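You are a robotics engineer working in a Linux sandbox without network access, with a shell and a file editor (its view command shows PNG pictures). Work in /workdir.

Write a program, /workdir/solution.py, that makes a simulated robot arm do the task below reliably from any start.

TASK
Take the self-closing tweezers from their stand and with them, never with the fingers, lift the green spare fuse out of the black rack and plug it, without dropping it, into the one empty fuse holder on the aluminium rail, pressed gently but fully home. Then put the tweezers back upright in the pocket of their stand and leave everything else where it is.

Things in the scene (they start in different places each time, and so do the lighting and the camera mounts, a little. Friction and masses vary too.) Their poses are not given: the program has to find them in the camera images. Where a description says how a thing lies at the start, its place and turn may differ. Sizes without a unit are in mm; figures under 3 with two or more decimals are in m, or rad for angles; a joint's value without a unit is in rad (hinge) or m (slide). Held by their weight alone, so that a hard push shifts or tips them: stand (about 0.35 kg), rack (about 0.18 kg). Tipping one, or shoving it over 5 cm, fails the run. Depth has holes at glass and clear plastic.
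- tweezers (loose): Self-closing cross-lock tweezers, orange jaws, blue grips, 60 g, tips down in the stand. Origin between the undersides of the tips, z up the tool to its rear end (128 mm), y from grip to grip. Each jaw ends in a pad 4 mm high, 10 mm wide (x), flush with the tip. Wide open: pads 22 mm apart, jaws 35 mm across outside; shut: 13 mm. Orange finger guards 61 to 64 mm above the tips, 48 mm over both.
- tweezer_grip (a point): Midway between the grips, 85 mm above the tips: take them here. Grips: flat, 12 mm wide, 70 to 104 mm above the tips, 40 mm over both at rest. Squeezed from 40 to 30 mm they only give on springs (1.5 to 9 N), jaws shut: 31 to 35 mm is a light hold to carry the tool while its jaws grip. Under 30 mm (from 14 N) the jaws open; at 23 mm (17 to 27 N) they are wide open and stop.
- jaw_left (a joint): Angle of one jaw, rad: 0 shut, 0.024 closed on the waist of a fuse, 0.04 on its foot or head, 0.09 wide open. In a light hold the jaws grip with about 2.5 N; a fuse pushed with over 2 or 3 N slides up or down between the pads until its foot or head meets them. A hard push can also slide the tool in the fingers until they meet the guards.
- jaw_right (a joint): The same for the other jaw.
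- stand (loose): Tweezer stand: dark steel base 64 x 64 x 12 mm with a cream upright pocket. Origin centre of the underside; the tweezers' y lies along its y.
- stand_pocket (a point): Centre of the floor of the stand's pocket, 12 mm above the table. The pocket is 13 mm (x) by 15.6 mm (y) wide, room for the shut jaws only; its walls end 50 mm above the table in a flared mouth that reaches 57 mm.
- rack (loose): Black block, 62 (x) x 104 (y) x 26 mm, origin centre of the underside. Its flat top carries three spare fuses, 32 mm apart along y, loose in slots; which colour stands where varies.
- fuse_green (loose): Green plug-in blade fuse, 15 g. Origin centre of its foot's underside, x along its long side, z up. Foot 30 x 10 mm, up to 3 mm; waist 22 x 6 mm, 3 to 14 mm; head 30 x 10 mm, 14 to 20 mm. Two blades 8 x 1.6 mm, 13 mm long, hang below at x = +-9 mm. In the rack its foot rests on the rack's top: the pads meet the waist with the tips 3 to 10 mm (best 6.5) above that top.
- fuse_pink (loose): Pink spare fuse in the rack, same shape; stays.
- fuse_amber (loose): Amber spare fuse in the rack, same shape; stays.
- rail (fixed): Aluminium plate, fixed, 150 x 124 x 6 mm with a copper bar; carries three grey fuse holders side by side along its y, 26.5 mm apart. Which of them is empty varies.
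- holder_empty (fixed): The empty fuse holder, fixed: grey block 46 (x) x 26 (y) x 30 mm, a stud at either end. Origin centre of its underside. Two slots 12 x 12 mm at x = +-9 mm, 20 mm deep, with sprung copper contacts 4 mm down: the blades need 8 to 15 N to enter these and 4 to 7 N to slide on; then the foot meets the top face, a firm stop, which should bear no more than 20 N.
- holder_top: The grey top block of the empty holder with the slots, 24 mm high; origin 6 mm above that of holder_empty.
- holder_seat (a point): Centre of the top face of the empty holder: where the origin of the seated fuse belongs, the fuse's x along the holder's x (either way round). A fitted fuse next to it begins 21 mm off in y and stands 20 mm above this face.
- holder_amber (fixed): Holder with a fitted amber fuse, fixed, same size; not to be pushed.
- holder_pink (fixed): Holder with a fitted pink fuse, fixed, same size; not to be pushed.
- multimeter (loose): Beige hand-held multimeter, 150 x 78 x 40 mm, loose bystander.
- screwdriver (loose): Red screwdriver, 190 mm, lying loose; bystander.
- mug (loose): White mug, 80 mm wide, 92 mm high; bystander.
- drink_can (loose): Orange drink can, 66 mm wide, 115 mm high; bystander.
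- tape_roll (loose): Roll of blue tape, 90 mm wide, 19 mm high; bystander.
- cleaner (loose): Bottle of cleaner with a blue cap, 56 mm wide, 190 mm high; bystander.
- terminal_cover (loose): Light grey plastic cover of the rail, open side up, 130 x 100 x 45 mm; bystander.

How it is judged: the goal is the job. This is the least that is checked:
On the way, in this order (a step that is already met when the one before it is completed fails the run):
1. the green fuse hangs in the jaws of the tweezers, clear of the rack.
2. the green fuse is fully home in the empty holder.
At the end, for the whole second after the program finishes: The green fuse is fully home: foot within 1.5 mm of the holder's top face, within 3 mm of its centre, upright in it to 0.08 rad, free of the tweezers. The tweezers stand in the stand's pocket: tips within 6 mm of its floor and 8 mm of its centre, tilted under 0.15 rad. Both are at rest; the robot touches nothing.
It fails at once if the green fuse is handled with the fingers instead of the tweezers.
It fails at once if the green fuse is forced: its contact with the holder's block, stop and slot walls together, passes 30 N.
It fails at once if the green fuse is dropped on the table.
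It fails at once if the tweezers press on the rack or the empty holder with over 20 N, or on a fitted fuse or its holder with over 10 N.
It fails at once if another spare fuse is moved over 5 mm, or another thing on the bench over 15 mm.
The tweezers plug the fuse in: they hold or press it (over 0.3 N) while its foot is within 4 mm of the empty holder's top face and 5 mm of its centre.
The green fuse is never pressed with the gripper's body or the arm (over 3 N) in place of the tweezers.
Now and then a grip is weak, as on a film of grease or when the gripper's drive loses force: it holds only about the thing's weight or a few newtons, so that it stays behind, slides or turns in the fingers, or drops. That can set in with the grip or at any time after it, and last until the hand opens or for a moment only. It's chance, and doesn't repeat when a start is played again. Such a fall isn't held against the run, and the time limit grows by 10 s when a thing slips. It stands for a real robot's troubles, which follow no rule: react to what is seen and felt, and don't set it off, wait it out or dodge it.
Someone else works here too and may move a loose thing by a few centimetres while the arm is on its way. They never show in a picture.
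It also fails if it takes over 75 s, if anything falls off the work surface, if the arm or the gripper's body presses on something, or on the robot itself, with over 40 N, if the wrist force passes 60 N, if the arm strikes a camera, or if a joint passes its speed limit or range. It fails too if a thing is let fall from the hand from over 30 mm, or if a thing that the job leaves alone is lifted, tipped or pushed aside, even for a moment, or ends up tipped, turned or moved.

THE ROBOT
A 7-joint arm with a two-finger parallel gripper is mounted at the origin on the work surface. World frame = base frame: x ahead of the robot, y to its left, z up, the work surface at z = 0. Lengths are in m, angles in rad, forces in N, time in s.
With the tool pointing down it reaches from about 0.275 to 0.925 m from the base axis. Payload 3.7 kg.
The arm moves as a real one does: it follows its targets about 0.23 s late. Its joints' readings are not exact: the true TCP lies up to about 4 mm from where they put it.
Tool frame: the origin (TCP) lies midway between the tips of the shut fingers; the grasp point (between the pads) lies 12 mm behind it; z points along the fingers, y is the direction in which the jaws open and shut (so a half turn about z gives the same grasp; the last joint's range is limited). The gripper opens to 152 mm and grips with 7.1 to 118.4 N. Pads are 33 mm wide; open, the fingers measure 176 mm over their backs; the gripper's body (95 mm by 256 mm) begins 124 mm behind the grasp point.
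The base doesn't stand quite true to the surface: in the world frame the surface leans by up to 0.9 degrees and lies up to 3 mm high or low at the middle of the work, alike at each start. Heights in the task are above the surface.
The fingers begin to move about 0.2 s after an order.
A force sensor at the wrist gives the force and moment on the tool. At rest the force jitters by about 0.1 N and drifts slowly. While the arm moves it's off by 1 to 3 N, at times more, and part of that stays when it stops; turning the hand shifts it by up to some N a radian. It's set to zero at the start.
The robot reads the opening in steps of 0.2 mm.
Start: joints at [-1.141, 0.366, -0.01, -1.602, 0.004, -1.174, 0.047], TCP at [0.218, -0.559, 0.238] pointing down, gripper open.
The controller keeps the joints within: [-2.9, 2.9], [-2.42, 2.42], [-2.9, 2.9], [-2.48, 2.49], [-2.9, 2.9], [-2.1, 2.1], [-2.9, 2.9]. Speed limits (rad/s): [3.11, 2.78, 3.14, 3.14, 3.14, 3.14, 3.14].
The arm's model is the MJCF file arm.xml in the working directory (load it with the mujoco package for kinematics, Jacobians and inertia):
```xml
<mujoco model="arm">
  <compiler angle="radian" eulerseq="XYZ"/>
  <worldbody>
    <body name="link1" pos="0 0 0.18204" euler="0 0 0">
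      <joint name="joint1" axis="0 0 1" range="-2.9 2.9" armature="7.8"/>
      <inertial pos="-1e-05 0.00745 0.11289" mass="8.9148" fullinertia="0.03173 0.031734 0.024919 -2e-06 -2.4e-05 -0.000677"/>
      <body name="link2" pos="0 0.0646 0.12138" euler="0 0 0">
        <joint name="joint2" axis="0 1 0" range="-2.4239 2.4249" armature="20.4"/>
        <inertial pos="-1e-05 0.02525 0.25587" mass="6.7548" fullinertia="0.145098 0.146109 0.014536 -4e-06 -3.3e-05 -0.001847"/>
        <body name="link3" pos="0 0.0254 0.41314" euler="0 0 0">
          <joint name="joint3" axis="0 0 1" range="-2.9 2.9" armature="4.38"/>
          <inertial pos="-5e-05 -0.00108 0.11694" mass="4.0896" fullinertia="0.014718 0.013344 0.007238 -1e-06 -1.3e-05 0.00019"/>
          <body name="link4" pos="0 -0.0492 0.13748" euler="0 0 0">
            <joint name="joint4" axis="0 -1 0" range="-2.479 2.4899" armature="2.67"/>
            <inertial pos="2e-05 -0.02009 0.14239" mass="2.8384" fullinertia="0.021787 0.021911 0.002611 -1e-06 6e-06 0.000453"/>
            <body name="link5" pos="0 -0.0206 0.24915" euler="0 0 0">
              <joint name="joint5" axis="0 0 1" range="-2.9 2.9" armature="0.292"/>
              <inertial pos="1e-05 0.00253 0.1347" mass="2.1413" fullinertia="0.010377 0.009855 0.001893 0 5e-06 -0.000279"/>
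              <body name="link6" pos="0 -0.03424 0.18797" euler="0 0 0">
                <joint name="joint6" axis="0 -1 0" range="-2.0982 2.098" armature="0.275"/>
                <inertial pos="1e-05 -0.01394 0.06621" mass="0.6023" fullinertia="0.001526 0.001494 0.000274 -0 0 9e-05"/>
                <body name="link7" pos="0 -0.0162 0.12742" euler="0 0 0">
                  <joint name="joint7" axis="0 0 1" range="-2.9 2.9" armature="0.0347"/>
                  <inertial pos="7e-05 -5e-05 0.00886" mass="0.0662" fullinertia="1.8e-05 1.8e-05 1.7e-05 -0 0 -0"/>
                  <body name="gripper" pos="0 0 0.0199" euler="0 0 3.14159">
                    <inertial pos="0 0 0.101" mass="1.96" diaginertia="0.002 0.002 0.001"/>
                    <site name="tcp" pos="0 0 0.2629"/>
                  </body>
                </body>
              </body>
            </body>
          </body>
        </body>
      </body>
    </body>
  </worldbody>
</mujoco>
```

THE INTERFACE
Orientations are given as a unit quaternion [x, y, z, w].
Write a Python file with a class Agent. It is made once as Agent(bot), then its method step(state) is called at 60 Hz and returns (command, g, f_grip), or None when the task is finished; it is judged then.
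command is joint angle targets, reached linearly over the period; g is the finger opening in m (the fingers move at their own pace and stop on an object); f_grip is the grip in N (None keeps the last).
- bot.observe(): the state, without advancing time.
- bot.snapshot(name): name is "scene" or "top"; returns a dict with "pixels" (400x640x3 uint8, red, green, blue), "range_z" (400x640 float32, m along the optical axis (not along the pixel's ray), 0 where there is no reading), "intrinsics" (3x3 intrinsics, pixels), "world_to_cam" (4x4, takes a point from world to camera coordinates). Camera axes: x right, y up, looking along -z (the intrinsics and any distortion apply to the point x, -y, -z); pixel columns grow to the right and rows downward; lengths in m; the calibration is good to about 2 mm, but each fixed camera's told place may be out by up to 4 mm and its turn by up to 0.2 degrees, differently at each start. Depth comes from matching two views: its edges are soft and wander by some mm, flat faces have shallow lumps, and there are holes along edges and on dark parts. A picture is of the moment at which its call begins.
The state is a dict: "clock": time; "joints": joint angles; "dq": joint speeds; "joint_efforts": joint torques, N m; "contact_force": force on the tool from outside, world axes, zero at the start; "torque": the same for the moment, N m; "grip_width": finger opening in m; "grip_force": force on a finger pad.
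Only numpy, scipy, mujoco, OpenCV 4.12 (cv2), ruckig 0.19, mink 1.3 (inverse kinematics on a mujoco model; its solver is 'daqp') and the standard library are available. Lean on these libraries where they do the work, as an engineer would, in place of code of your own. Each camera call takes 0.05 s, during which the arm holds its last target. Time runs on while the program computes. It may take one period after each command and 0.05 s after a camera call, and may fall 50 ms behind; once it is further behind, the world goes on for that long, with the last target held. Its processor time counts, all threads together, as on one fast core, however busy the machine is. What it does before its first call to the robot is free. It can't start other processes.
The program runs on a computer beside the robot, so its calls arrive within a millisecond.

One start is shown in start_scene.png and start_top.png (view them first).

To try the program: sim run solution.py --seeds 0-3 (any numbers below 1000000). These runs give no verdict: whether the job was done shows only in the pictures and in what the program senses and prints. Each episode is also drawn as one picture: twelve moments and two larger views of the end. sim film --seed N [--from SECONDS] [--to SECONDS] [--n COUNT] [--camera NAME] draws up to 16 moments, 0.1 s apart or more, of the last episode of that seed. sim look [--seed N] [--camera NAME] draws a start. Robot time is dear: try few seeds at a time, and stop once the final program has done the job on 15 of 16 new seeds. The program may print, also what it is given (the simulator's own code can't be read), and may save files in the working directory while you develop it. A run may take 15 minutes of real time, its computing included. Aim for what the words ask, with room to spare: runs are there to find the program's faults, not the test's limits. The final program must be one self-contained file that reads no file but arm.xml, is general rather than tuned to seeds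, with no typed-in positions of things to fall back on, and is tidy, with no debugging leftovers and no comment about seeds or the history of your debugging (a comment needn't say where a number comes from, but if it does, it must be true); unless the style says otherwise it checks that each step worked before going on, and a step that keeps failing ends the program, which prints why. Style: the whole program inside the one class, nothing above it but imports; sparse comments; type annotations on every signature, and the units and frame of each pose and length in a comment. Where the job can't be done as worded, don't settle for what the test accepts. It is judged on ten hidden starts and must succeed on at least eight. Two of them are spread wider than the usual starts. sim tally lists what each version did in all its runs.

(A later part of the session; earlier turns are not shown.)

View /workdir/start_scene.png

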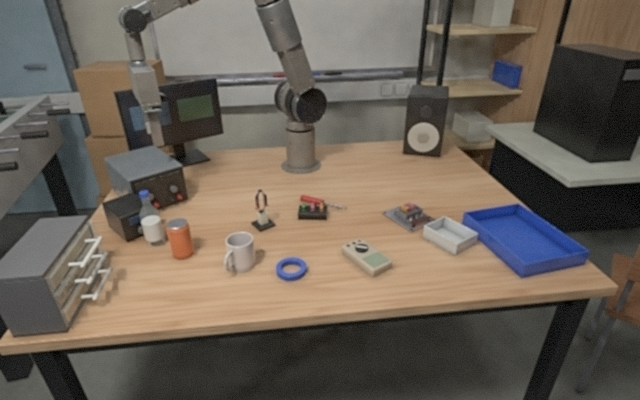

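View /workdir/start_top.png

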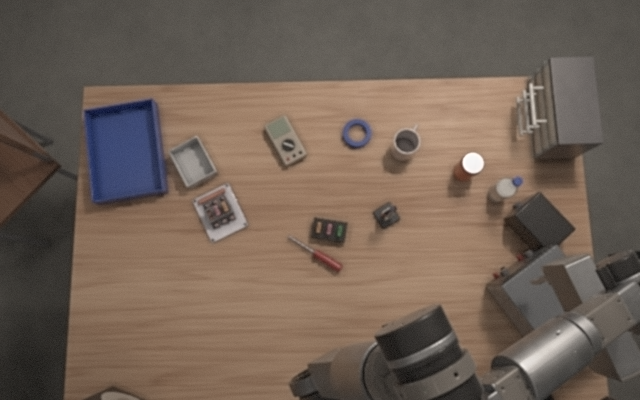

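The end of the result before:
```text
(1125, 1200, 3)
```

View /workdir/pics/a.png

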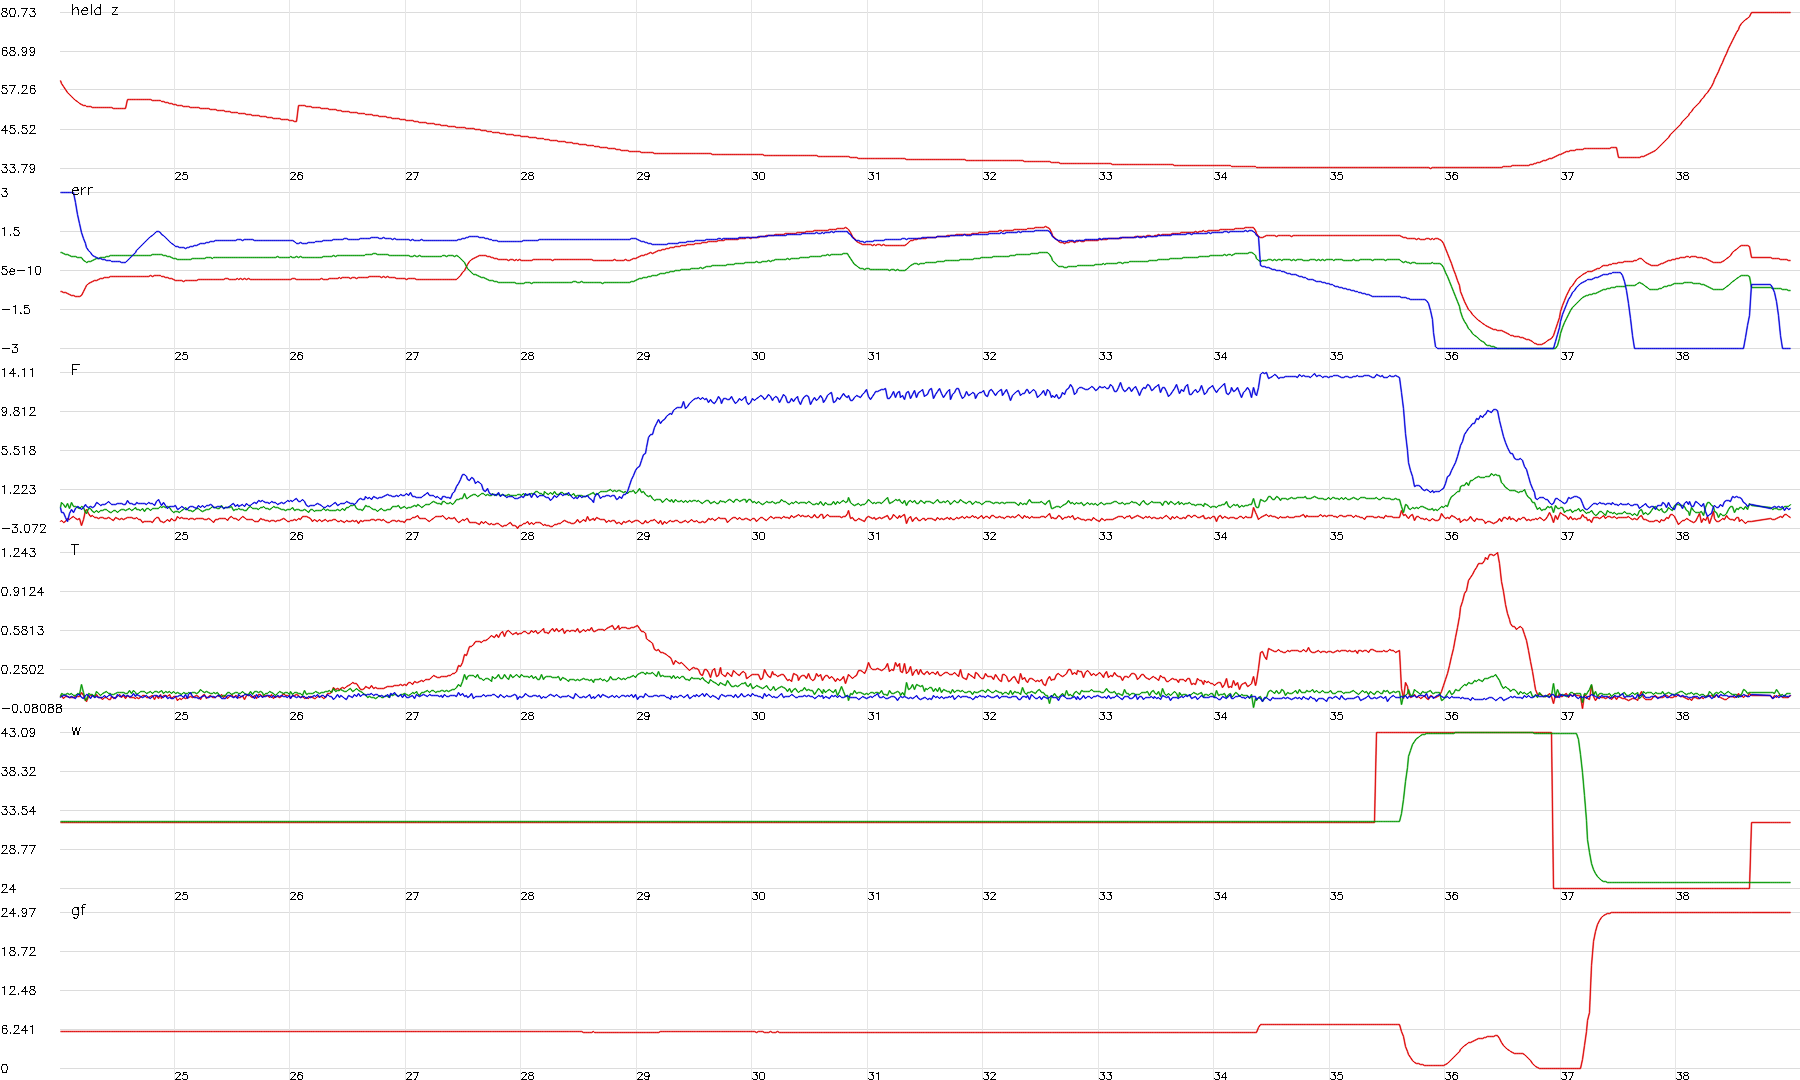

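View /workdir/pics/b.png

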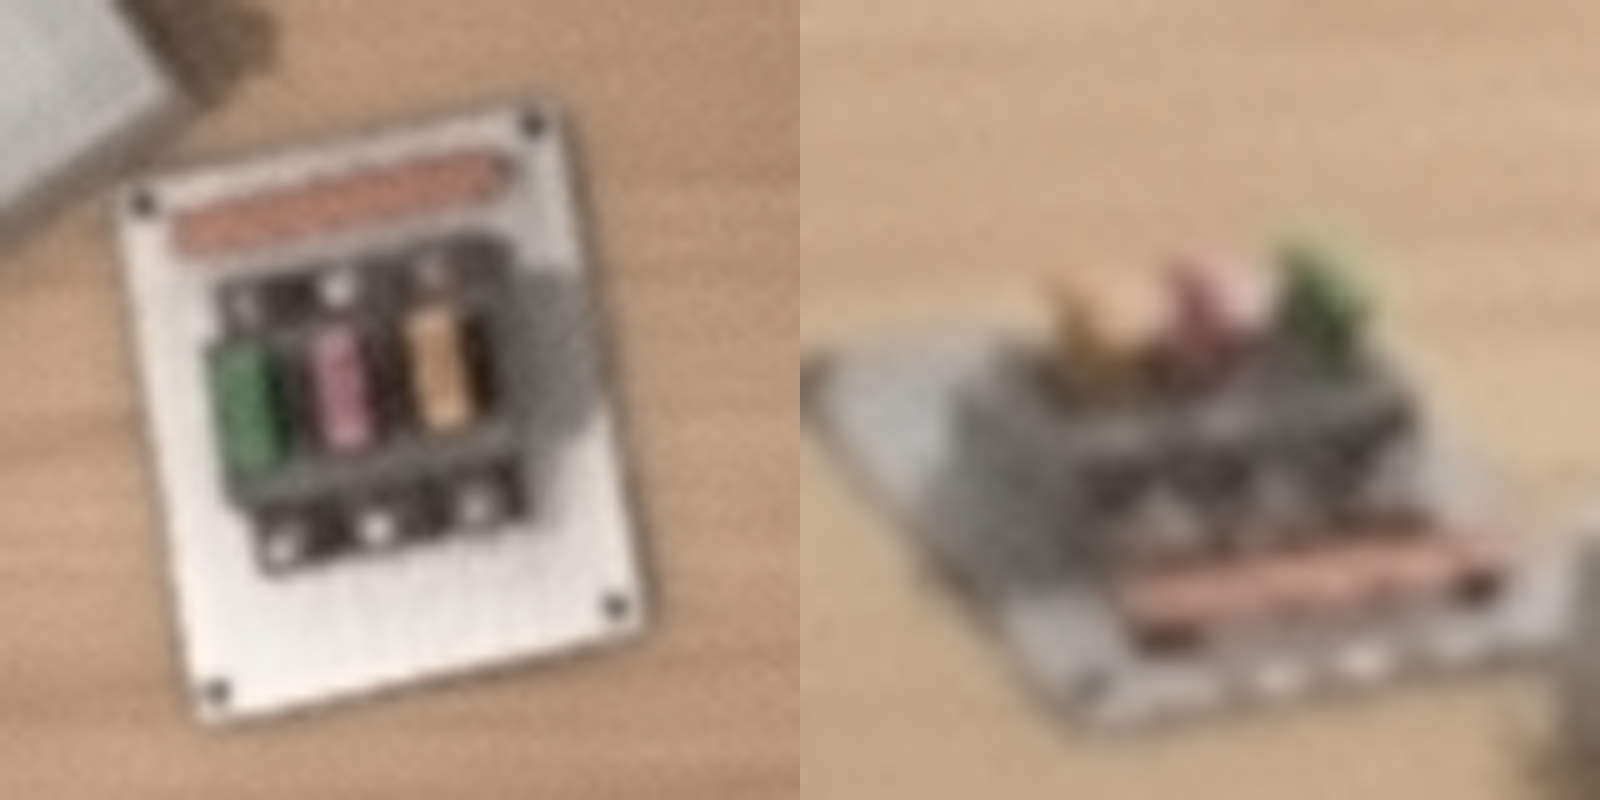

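```bash
cd /workdir; cat > dev/seat.py <<'E'
import sys;sys.path.insert(0,'dev')
from vw import *
from scipy.spatial.transform import Rotation
np.set_printoptions(precision=2,suppress=True,linewidth=200)
def seat(a,v,shift,back,top):
    pl=a.places['rail'];P=a._pose(*shift)@a._pose(pl[0],pl[1],0,pl[2]);out=[]
    rail=a._thing('rail')
    for k in(-1,0,1):
        name='fuseG' if k==a.empty else f'fuse{k}'
        base=[p for p in rail+a._fuse('fuseG',26.5*a.empty,36) if not p[0].startswith(name) and p[0]!='slot']
        def B(x):
            T=a._pose(x[0] if top else 0,.0265*k+x[1],.036+(0 if top else x[0]))
            return a._placed(base+a._placed(a._fuse(name,0,0),T),P)
        x,m=a._fit(v,B,np.zeros(2),[.001,.001],(1,0,0,0,0,0),(name,));out.append(x*1e3)
    out=np.array(out);return out[a.empty+1]-np.delete(out,a.empty+1,0).mean(0),out
if __name__=='__main__':
  for k in sys.argv[1:]:
    L,V=load(k)
    for v in V[2:]:
        a=agent(v)
        if v['t']>28 and not a.loaded:
            r,o=seat(a,v,a.scene_shift['rail']*(v['cam']=='scene'),None,v['cam']=='top');print(k,v['t'],v['cam'],'x,y' if v['cam']=='top' else 'z,y',r,o.ravel())
E
python dev/seat.py last; python dev/vw.py last 20 40 all
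```

```text
last 38.8083 scene z,y [-3.19  4.07] [ 5.36  0.02 -0.61  1.2  -0.81  4.68]
last 40.9917 scene z,y [-4.84  2.76] [ 3.31  0.62  2.72  1.72 -1.82  3.93]
last 42.475 scene z,y [-2.85 -0.16] [6.49 0.33 4.39 1.73 2.59 0.87]
last 49.575 scene z,y [-2.76  0.07] [6.64 0.16 3.12 1.3  2.12 0.8 ]
```

```bash
cd /workdir; cat > dev/seat2.py <<'E'
import sys;sys.path.insert(0,'dev')
from vw import *
np.set_printoptions(precision=2,suppress=True,linewidth=200)
L,V=load(sys.argv[1]);ims=[]
for v in V[1:]:
    a=agent(v if v['t']>1 else V[2])
    if v['cam']=='scene' and (v['t']>28 or v['t']<1):
        v['pose']=V[2]['pose']
        P=a._pose(*a.scene_shift['rail'])@a._site('rail',.036)
        B=lambda x:a._placed(a._fuse('fuse',0,0),P@a._pose(0,x[1],x[0]))
        x,m=a._fit(v,B,np.zeros(2),[.001,.001],(1,0,0,0,0,0),('fuse',),V[1]);print(v['t'],x*1e3,m)
        u,w=a._project(v,P[:3,3]).astype(int)-[22,12];im=cv2.resize(v['rgb'][w:w+24,u:u+32].astype(np.uint8),None,fx=20,fy=20,interpolation=cv2.INTER_CUBIC)
        pl=a.places['rail']
        for c in a._corners(a._placed([p for p in a._thing('rail') if p[0].startswith(('fuse','block'))],a._pose(*a.scene_shift['rail'])@a._pose(pl[0],pl[1],0,pl[2]))+B([0,0])):
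            cv2.polylines(im,[cv2.convexHull(((a._project(v,c)-[u,w]+.5)*20).astype(np.int32))],True,(0,0,255),1)
        ims.append(im)
cv2.imwrite('pics/b.png',np.hstack([ims[0],ims[1],ims[-1]])[...,::-1])
E
python dev/seat2.py last
```

View /workdir/pics/b.png

```text
0.3 [-3.08  3.43] inf
38.8083 [-4.45  3.93] 0.12169957906007767
40.9917 [-0.28  1.81] 0.10340631008148193
42.475 [-0.31  0.36] 0.12108413130044937
49.575 [-0.    0.39] 0.12188880145549774
/workdir/solution.py:719: RuntimeWarning: divide by zero encountered in scalar divide
  return values, float(squares[near].sum() / np.square(detail(image - behind, blurs[-1]))[near].sum())
```

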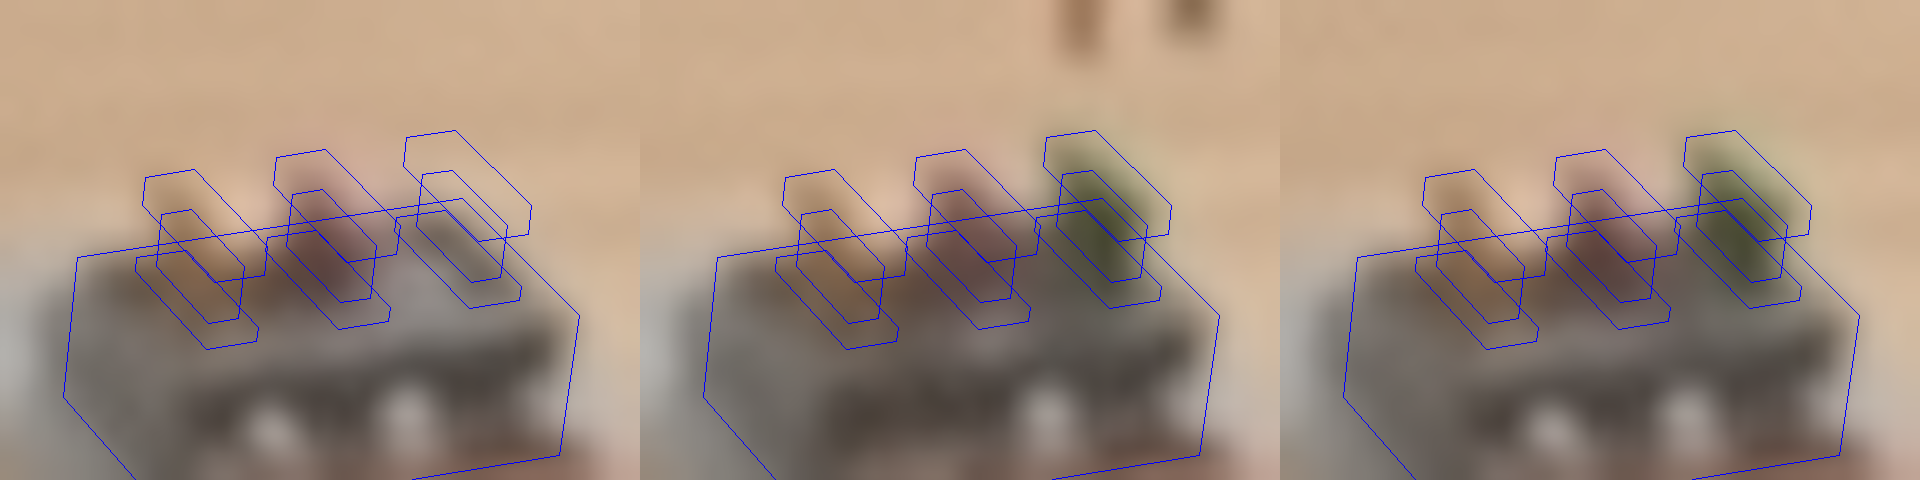

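```bash
cd /workdir; cat > dev/t7.py <<'E'
import sys;sys.path.insert(0,'dev')
from vw import *
from plot import plot
L0,V=load('last');ims=[]
for t0,t1,c in((8.3,11.8,.02),(17.2,19.5,.03),(34,38.3,.02),(46.3,48.8,.02)):
    L=L0[(L0[:,0]>t0)&(L0[:,0]<t1)]
    plot(L[:,0],[(f'j{k+1}',np.clip(L[:,[18+k,25+k]]-L[0,25+k],-c,c)*1e3) for k in(1,3,5)]+[('xyz',np.clip(L[:,4:7]-L[0,4:7],-.008,.008)*1e3)],'pics/a.png',W=480,H=260);ims.append(cv2.imread('pics/a.png'))
cv2.imwrite('pics/a.png',np.hstack(ims))
E
python dev/t7.py
```

View /workdir/pics/a.png

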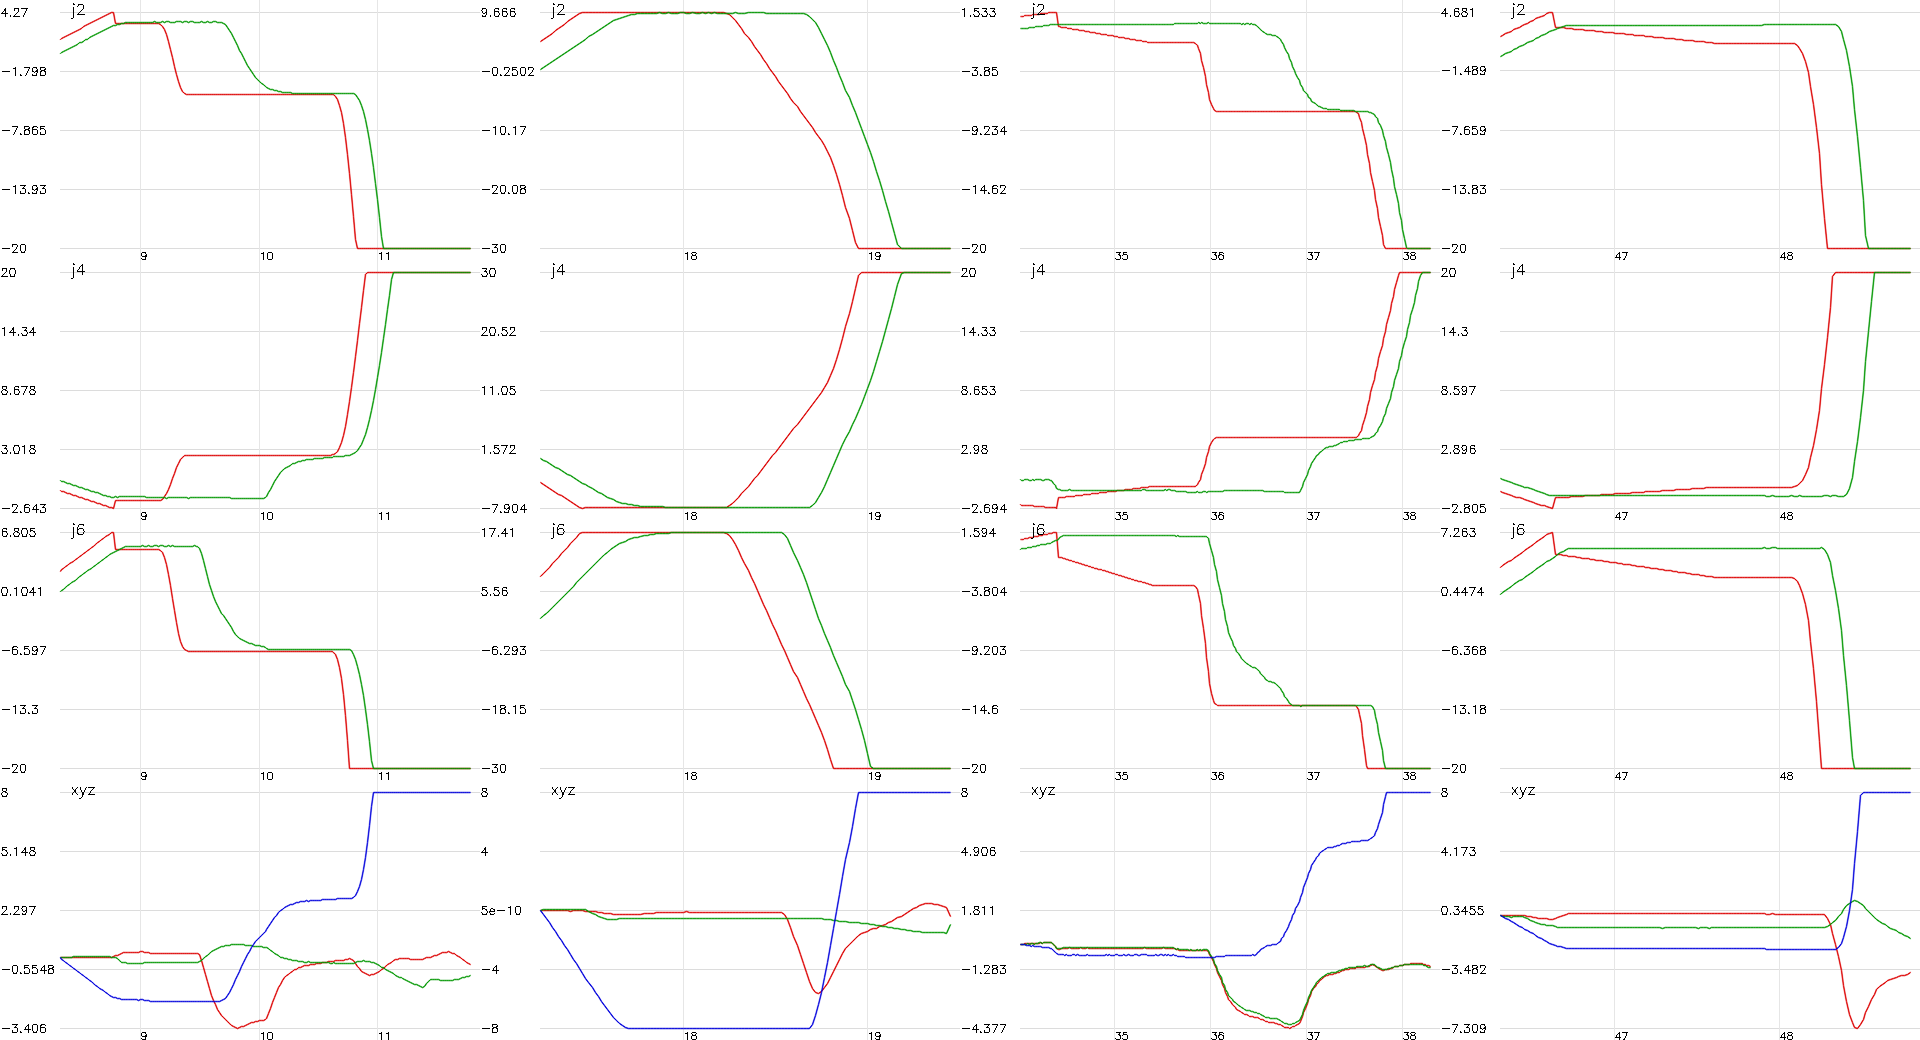

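```bash
cd /workdir; cat > /tmp/e.py <<'E'
import sys;sys.path.insert(0,'dev');from ed import *
rep("0.080, 0.043, 0.038","0.080, 0.060, 0.038")
rep("    GRIP_FORCE = 40.0\n","    GRIP_FORCE, ENTRY_FORCE, HOME_FORCE = 40.0, 19.0, 12.0\n")
rep('''        yield from self._set_fingers(self.FREE, 0.002)
        before = self._hand()[2, 3]
        yield from self._travel(self.target + [0, 0, self.PLAY - self.slid, 0, 0], 0.05)
        yield from self._settle(0.002)
''','''        yield from self._set_fingers(self.FREE, 0.008)
        before = self._hand()[2, 3]
        yield from self._turn_upward(self.PLAY + 0.001 - self.slid)
''')
rep('''    def _travel(''','''    def _turn_upward(self, distance: float) -> Steps:
        """Ends a descent with a small rise (m). Joint friction makes the hand swerve as it
        reverses, so this is done while nothing is gripped."""
        goal = self.target.copy()
        goal[2] = self._hand()[2, 3] + distance
        yield from self._travel(goal, 0.08)
        yield from self._settle(0.001, 1.6)

    def _travel(''')
rep('''tolerance: float = 0.0007) -> Steps:
        for _ in range(50):''','''tolerance: float = 0.0007, patience: float = 0.8) -> Steps:
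        for _ in range(int(patience / self.DT)):''')
rep('''        goal = self._aim(name, height)
        far = np.linalg.norm(goal[:2] - self.target[:2]) > 0.02
        if far:
            yield from self._rise(self.CARRY, 0.3, 0.05)
            over = self._aim(name, self.CARRY)
''','''        goal = self._aim(name, height)
        # Stopping short leaves the base joint a move large enough to break its friction.
        aside = np.array([-goal[1], goal[0]]) / np.hypot(*goal[:2])
        goal[:2] += np.copysign(0.007, aside @ (self.target - goal)[:2]) * aside
        if np.linalg.norm(goal[:2] - self.target[:2]) > 0.025:
            yield from self._rise(self.CARRY, 0.3, 0.05)
            over = goal + [0, 0, self.CARRY - height, 0, 0]
''')
rep('''        yield from self._travel(goal, 0.3)
        yield from self._settle(0.001)''','''        yield from self._travel(goal, 0.3)
        yield from self._settle(0.0015)''')
between('''        head = self.RACK_TOP + self.HEAD
''','''        yield from self._set_fingers(self.HOLD)
        self.loaded = True''','''        head = self.RACK_TOP + self.HEAD
        yield from self._travel(self._aim("rack", head + 0.003), 0.06)
        yield from self._settle()
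        zero = yield from self._tare()
        for height, speed in ((head - 0.004, 0.010), (self.RACK_TOP + 0.003, 0.025), (self.RACK_TOP - 0.004, 0.006)):
            if (yield from self._lower(self._aim("rack", height), speed, 3.0, zero)):
                break
        if abs(self._held("tips")[2, 3] - self.RACK_TOP) > 0.0035:
            yield from self._find_again("rack")
            return self._report("the jaws did not reach the rack's top")
        self._learn_height(self.RACK_TOP)
        yield from self._turn_upward(self.WAIST)
''')
rep('self._learn("fuse", np.array([0, 0, touch]), np.array([[0, 0, 1.0]]), 0.0004)','self._learn_height(touch)')
rep('self._learn("fuse", np.array([0, 0, height - 0.0002]), np.array([[0, 0, 1.0]]), 0.0003)','self._learn_height(height)')
rep('''    def _learn_foot_on_pads''','''    def _learn_height(self, height: float) -> None:
        self._learn("fuse", np.array([0, 0, height]), np.array([[0, 0, 1.0]]), 0.0004)

    def _learn_foot_on_pads''')
between('''        if not (yield from self._lower(goal + 0.0015 * up''','''        if gap > play''','''        if not (yield from self._lower(goal + 0.0025 * up, 0.006, self.ENTRY_FORCE, zero)):
            yield from self._lower(goal - 0.005 * up, 0.004, self.HOME_FORCE, zero)
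        gap = self._held("fuse")[2, 3] - self.SEAT
        self.slid = float(np.clip(gap, 0.0, play))
''')
rep('''        yield from self._unload(zero)
''','')
between("    def _unload","    def _settle","")
rep('''(self.POCKET_FLOOR + 0.003, 0.035),''','''(self.POCKET_FLOOR + 0.004, 0.04),''')
save()
E
python /tmp/e.py
python - <<'E'
s=open('dev/wrap.py').read()
s=s.replace("    quiet=False\n","""    quiet=False
    def _job(s):
        yield from super()._job()
        s._picture('top')
    def _learn_height(s,h):
        s.say('HEIGHT innov',round((h-s._held('fuse')[2,3])*1e3,2),'raw',round((h-s._chain('fuse',s._hand())[0][2,3])*1e3,2));super()._learn_height(h)
""")
s=s.replace("'err',s.error[[0,1,2,9,10,11]]*1e3","'o',(s._held('hand')-s._hand())[:3,3]*1e3,s.error[9:]*1e3,round(s.slid*1e3,1)")
open('dev/wrap.py','w').write(s)
open('dev/wrap15.py','w').write("import sys;sys.path.insert(0,'/workdir/dev')\nimport wrap\nclass Agent(wrap.Agent):\n    HOME_FORCE=15.5\n")
E
cat > dev/ins.py <<'E'
import sys;sys.path.insert(0,'dev')
from vw import *
from plot import plot
np.set_printoptions(precision=2,suppress=True,linewidth=200)
fs=sorted(glob.glob('data/run_*'))[-int(sys.argv[1]):];ims=[];crops=[]
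for f in fs:
    L,V=load(f[9:-4]);a=agent(V[-1]);site=a._site('rail',.036)
    m=(np.linalg.norm(L[:,4:6]-site[:2,3],axis=1)<.02)&(L[:,16]<.058);t0=L[m,0].min() if m.any() else 0
    l=L[(L[:,0]>t0)&(L[:,0]<t0+11)]
    if len(l):
        T=(l[:,10:13]-l[5:20,10:13].mean(0))@site[:3,:3];e=(l[:,4:7]-l[:,1:4])@site[:3,:3]
        plot(l[:,0],[(f[-11:-4]+' hand z',np.clip(l[:,6]-l[:,6].min(),0,.025)*1e3),('Fz',l[:,9]-l[5:20,9].mean()),('Fx Fy',np.c_[-T[:,1],T[:,0]]/.32),('ex ey',np.clip(e[:,:2]*1e3,-2,2))],'pics/a.png',W=480,H=130);ims.append(cv2.imread('pics/a.png'))
    if V[-1]['cam']=='top':
        v=V[-1];V[0]['pose']=v['pose'];pl=a.places['rail'];P=a._pose(pl[0],pl[1],0,pl[2]);o=[]
        for k in(-1,0,1):
            B=lambda x:a._placed([a._box('head',0,0,14,20,30,10),a._box('w',0,0,0,14,30,10)],P@a._pose(x[0],.0265*k+x[1],.036))
            o.append(a._fit(v,B,np.zeros(2),[.001,.001],(1,0,0,0,0,0))[0]*1e3)
        o=np.array(o);print(f[-11:-4],'green rel nbrs',o[a.empty+1]-np.delete(o,a.empty+1,0).mean(0),o.ravel())
        yy,xx=np.meshgrid(np.arange(48,-48,-.2),np.arange(30,-30,-.2))
        uv=a._project(v,np.dstack([xx/1e3,yy/1e3,xx*0+.056])@P[:3,:3].T+P[:3,3]).astype(np.float32)
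        c=cv2.remap(v['rgb'],uv[...,0],uv[...,1],cv2.INTER_CUBIC).clip(0,255).astype(np.uint8)[...,::-1].copy()
        for k in(-1,0,1):cv2.rectangle(c,(int(240-132.5*k-25),75),(int(240-132.5*k+25),225),(255,0,0))
        if len(l):ims[-1]=np.vstack([ims[-1],c[50:250]])
    elif len(l):ims[-1]=np.vstack([ims[-1],np.zeros((200,480,3),np.uint8)])
ims+=[ims[0]*0]*(-len(ims)%4)
cv2.imwrite('pics/a.png',np.vstack([np.hstack(ims[i:i+4]) for i in range(0,len(ims),4)]))
E
sim run dev/wrap15.py --seeds 0-3; python dev/ins.py 4
```

View /workdir/pics/a.png

```text
seed 0: ran (35.8 s, 2.1 s of it while the program computed)
  peaks (forces smoothed over 0.04 s; joint_speed as a share of its limit): {'wrist_N': 16.13, 'joint_speed': 0.36}
  printed:
    ID 1799215971.707
    [0.3] locate rack [626.   -13.65  -0.5 ] [ 0.89 -2.24  0.  ] -1 0
    [0.3] locate rail [416.81 333.9    0.19] [ 4.57 -3.89  0.  ] -1 1
    [0.3] locate stand [ 480.17 -161.93   -0.56] [ 3.74 -1.42  0.  ] -1 1
    [4.3] refine stand [ 484.44 -163.22   -0.56] [0.53 0.13 0.  ] 0.11
    [4.3] sight hand stand [-2.07  4.02  3.6 ] 0.1
    [5.9] refine stand [ 482.98 -162.75   -0.56] [-0.93  0.6   0.  ] 0.17
    [8.6] lower True z 13.17 F [-0.68 -1.63 10.11] o [-2.77  3.74  2.85] [0. 0. 0.] 0.0
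    [8.6] HEIGHT innov -1.17 raw 1.68
    [14.5] refine rack [626.77 -16.05  -0.5 ] [-0.11 -0.15  0.  ] 0.14
    [14.5] sight hand rack [ 0.66  0.74 -1.05] 0.06
    [14.5] sight fuse rack [ 0.23  0.64 -0.29] 0.08
    [16.2] lower False z 43.71 F [ 0.36  0.26 -0.04] o [-2.6   4.24  1.52] [0.18 0.   0.  ] 6.0
    [16.8] lower False z 33.69 F [-0.21  0.52  0.07] o [-2.6   4.24  1.52] [0.18 0.   0.  ] 6.0
    [18.0] lower True z 23.31 F [-0.4   0.44  3.29] o [-2.6   4.24  1.52] [0.18 0.   0.  ] 6.0
    [18.0] HEIGHT innov 2.69 raw 4.21
    [21.6] sight hand rack [ 0.42  0.25 -0.69] 0.08
    [21.6] sight fuse rack [ 0.46  0.33 -0.68] 0.03
    [24.9] sight hand rail [-1.2  -2.37  0.69] 0.11
    [24.9] sight fuse rail [0.32 1.96 0.71] 0.04
    [26.1] lower False z 47.65 F [ 0.07 -0.26  0.18] o [-1.14  3.67  4.48] [-0.52  0.17 -3.  ] 6.0
    [28.6] lower False z 39.73 F [ 0.37 -0.05  0.93] o [-1.14  3.67  4.48] [-0.52  0.17 -3.  ] 0.0
    [31.2] lower True z 33.81 F [-0.16 -0.05 15.87] o [-1.14  3.67  4.48] [-0.52  0.17 -3.  ] 0.0
    Gave up at 34.4 s: the fuse did not stay in the holder
seed 1: ran (51.63 s, 2.69 s of it while the program computed)
  peaks (forces smoothed over 0.04 s; joint_speed as a share of its limit): {'wrist_N': 15.87, 'joint_speed': 0.63}
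  printed:
    ID 1799215971.708
    [0.3] locate rack [641.5  -16.67   0.05] [-0.14 -6.72  0.  ] 1 0
    [0.3] locate rail [484.83 202.2   -0.34] [ 0.37 -5.73  0.  ] 1 1
    [0.3] locate stand [ 477.26 -104.12    0.53] [ 1.11 -5.76  0.  ] 1 1
    [4.9] refine stand [ 479.73 -109.86    0.53] [1.35 0.02 0.  ] 0.12
    [4.9] sight hand stand [ 0.51  7.45 -0.95] 0.24
    [6.8] refine stand [ 480.48 -109.69    0.53] [2.11 0.2  0.  ] 0.18
    [8.7] lower True z 17.1 F [ 0.89 -0.65 11.23] o [ 0.69  7.01 -0.76] [0. 0. 0.] 0.0
    [8.7] HEIGHT innov -5.1 raw -5.86
    [14.6] refine rack [641.36 -23.6    0.05] [-0.  -0.2  0. ] 0.11
    [14.6] sight hand rack [-0.5   1.92  1.28] 0.06
    [14.6] sight fuse rack [-0.54  0.23  0.87] 0.11
    [16.3] lower False z 43.78 F [-0.17  0.48  0.06] o [-6.44  8.45 -4.83] [5.48 0.   0.  ] 5.9
    [16.9] lower False z 33.47 F [-0.2   0.33 -0.26] o [-6.44  8.45 -4.83] [5.48 0.   0.  ] 5.9
    [17.9] lower True z 24.01 F [-0.08 -0.01  3.85] o [-6.44  8.45 -4.82] [5.48 0.   0.  ] 5.9
    [17.9] HEIGHT innov 1.99 raw -2.84
    [21.5] sight hand rack [ 0.87  0.98 -1.31] 0.09
    [21.5] sight fuse rack [ 0.72  0.79 -0.97] 0.02
    [24.5] sight hand rail [-1.1  -0.23  2.06] 0.07
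    [24.5] sight fuse rail [-0.4  -1.14  0.13] 0.03
    [25.8] lower False z 48.03 F [ 0.09 -0.04  0.19] o [-5.25  8.1  -2.69] [ 4.59  0.45 -3.  ] 5.9
    [28.3] lower False z 39.64 F [ 0.46 -0.21  2.03] o [-5.25  8.1  -2.69] [ 4.59  0.45 -3.  ] 0.0
    [30.8] lower True z 34.81 F [-0.42 -0.52 15.81] o [-5.25  8.1  -2.69] [ 4.59  0.45 -3.  ] 0.0
    [37.2] refine stand [ 480.36 -109.8     0.53] [1.98 0.08 0.  ] 0.18
    [37.2] sight hand stand [ 0.04  1.09 -0.04] 0.09
    [37.2] sight fuse stand [-0.25  1.65  0.52] 0.04
    [39.2] lower True z 51.17 F [-1.49  1.08  3.93] o [-5.86  8.92 -5.05] [ 5.23  0.56 -3.  ] 5.9
    39.2 s: looking for the stand again
    [41.3] locate stand [ 478.41 -104.83    0.53] [ 3.24 -5.27  0.  ] 1 1
    41.3 s: the tweezers stuck above the pocket's floor
    [44.4] refine stand [ 480.99 -110.31    0.53] [-0.66 -0.21  0.  ] 0.16
    [44.4] sight hand stand [-1.4  -0.05  2.87] 0.15
    [44.4] sight fuse stand [-0.85 -1.34  1.51] 0.05
    [46.7] lower False z 48.13 F [-1.04  0.09  0.06] o [-6.3   8.76 -4.68] [ 5.22  0.83 -3.  ] 5.9
    [47.5] lower False z 23.17 F [0.18 0.26 0.64] o [-6.3   8.76 -4.69] [ 5.22  0.83 -3.  ] 5.9
    [48.3] lower True z 12.89 F [-0.53  0.1   4.38] o [-6.3   8.76 -4.69] [ 5.22  0.83 -3.  ] 5.9
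    [50.1] refine stand [ 482.   -111.18    0.53] [ 0.35 -1.08  0.  ] 0.12
    Done at 50.1 s
seed 2: ran (45.03 s, 2.96 s of it while the program computed)
  peaks (forces smoothed over 0.04 s; joint_speed as a share of its limit): {'wrist_N': 15.24, 'joint_speed': 0.4}
  printed:
    ID 1799215971.782
    [0.3] locate rack [467.04  82.3   -0.35] [-5.81 -1.26  0.  ] 1 0
    [0.3] locate rail [545.99 257.86  -0.39] [-3.92 -0.88  0.  ] 1 1
    [0.3] locate stand [475.03 101.73   1.22] [-9.28 -0.27  0.  ] 1 1
    [5.5] refine stand [465.12 100.18   1.22] [-0.63 -1.28  0.  ] 0.34
    [5.5] sight hand stand [ 1.23  4.63 -1.03] 0.03
    [7.4] refine stand [465.14 100.06   1.22] [-0.61 -1.4   0.  ] 0.33
    8.7 s: looking for the stand again
    [10.8] locate stand [ 462.43 -163.31   -0.47] [-6.71 -0.12  0.  ] 1 1
    10.8 s: nothing between the fingers
    [14.1] refine stand [ 455.87 -163.41   -0.47] [0.15 0.03 0.  ] 0.1
    [14.1] sight hand stand [-0.08 -0.92  0.28] 0.07
    [15.7] refine stand [ 456.49 -163.32   -0.47] [0.77 0.12 0.  ] 0.15
    [18.5] lower True z 12.71 F [-0.45 -0.25 10.61] o [ 1.97  3.7  -0.33] [0. 0. 0.] 0.0
    [18.5] HEIGHT innov -0.71 raw -1.04
    [24.5] refine rack [461.25  81.09  -0.35] [0.03 0.05 0.  ] 0.16
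    [24.5] sight hand rack [-0.64  0.91  1.54] 0.05
    [24.5] sight fuse rack [-0.56  0.98  1.27] 0.08
    [26.2] lower False z 43.68 F [-0.06 -0.38  0.41] o [1.21 4.57 0.01] [0.17 0.   0.  ] 5.9
    [26.8] lower False z 33.25 F [0.08 0.01 0.76] o [1.21 4.57 0.01] [0.17 0.   0.  ] 5.9
    [28.0] lower True z 23.82 F [0.29 0.18 4.48] o [1.21 4.57 0.01] [0.17 0.   0.  ] 5.9
    [28.0] HEIGHT innov 2.18 raw 2.19
    [31.6] sight hand rack [-0.2   0.15  0.44] 0.06
    [31.6] sight fuse rack [-0.01  1.19  0.38] 0.03
    [34.5] sight hand rail [-1.05 -1.23  1.19] 0.08
    [34.5] sight fuse rail [-0.32 -1.5  -0.29] 0.05
    [35.8] lower False z 47.95 F [ 0.36 -0.23 -0.27] o [2.6  4.04 2.98] [-0.34  0.55 -3.  ] 5.9
    [38.2] lower False z 39.73 F [0.32 0.87 7.24] o [2.6  4.04 2.98] [-0.34  0.55 -3.  ] 0.0
    [40.4] lower True z 35.5 F [-0.18 -0.49 15.7 ] o [2.6  4.04 2.98] [-0.34  0.55 -3.  ] 0.0
    Gave up at 43.6 s: the fuse did not stay in the holder
seed 3: ran (44.18 s, 2.17 s of it while the program computed)
  peaks (forces smoothed over 0.04 s; joint_speed as a share of its limit): {'wrist_N': 15.99, 'joint_speed': 0.34}
  printed:
    ID 1799215971.706
    [0.3] locate rack [544.74  43.19   0.01] [-0.36  0.21  0.  ] 1 0
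    [0.3] locate rail [417.93 204.77   0.2 ] [1.98 1.85 0.  ] 1 -1
    [0.3] locate stand [ 464.03 -165.33    0.1 ] [-1.41  0.38  0.  ] 1 -1
    [4.5] refine stand [ 462.32 -165.24    0.1 ] [-0.3  -0.29  0.  ] 0.08
    [4.5] sight hand stand [-0.69  0.38  1.38] 0.06
    [6.1] refine stand [ 461.98 -165.12    0.1 ] [-0.64 -0.16  0.  ] 0.08
    [8.9] lower True z 12.65 F [-0.26 -0.57 10.47] o [-0.96  0.34  1.1 ] [0. 0. 0.] 0.0
    [8.9] HEIGHT innov -0.65 raw 0.45
    [14.8] refine rack [543.91  43.45   0.01] [-0.47  0.05  0.  ] 0.14
    [14.8] sight hand rack [-0.73  0.19  1.4 ] 0.06
    [14.8] sight fuse rack [-0.19 -0.32  0.22] 0.06
    [16.6] lower False z 43.9 F [-1.    0.26 -0.1 ] o [-2.63  0.3   0.97] [1.69 0.   0.  ] 6.0
    [17.1] lower False z 33.38 F [-0.27  0.49 -0.1 ] o [-2.63  0.3   0.97] [1.69 0.   0.  ] 6.0
    [18.2] lower True z 24.14 F [-0.32 -0.86  3.83] o [-2.63  0.3   0.97] [1.69 0.   0.  ] 6.0
    [18.2] HEIGHT innov 1.86 raw 2.83
    [21.8] sight hand rack [ 0.31 -0.05 -0.6 ] 0.07
    [21.8] sight fuse rack [ 0.66 -0.22 -1.16] 0.03
    [24.5] sight hand rail [-1.3  -3.41  1.09] 0.13
    [24.5] sight fuse rail [-0.41 -1.83 -0.01] 0.03
    [25.9] lower False z 48.03 F [ 0.19 -0.17  0.35] o [-1.21 -1.57  2.87] [ 1.    0.85 -3.  ] 6.0
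    [28.4] lower False z 39.66 F [-0.07  0.84  5.22] o [-1.21 -1.57  2.88] [ 1.    0.85 -3.  ] 0.0
    [30.4] lower True z 35.44 F [ 0.07 -0.09 16.09] o [-1.2  -1.57  2.88] [ 1.    0.85 -3.  ] 0.0
    [36.8] refine stand [ 463.12 -165.31    0.1 ] [ 0.5  -0.36  0.  ] 0.12
    [36.8] sight hand stand [ 0.41  1.21 -0.92] 0.06
    [36.8] sight fuse stand [ 0.7   0.59 -1.31] 0.05
    [39.0] lower False z 47.93 F [-1.15 -0.27  0.56] o [-1.18  0.56  0.56] [ 1.12  0.68 -3.  ] 5.9
    [39.9] lower False z 22.84 F [-1.53 -0.43 -0.26] o [-1.17  0.56  0.56] [ 1.12  0.68 -3.  ] 5.9
    [40.9] lower True z 11.43 F [-1.46  0.34  5.13] o [-1.17  0.56  0.56] [ 1.12  0.68 -3.  ] 5.9
    [42.7] refine stand [ 463.06 -164.98    0.1 ] [ 0.44 -0.02  0.  ] 0.09
    Done at 42.7 s
seed 0 drawn, picture: /workdir/pics/film_20_0.png
seed 1 drawn, picture: /workdir/pics/film_20_1.png
seed 2 drawn, picture: /workdir/pics/film_20_2.png
seed 3 drawn, picture: /workdir/pics/film_20_3.png
4 run
971.706 green rel nbrs [-6.03 -3.82] [-3.86 -2.76  3.36  2.22  0.98 -0.11]
971.708 green rel nbrs [-2.83 -0.59] [ 1.51  0.8   1.47  0.94 -1.34  0.28]
```

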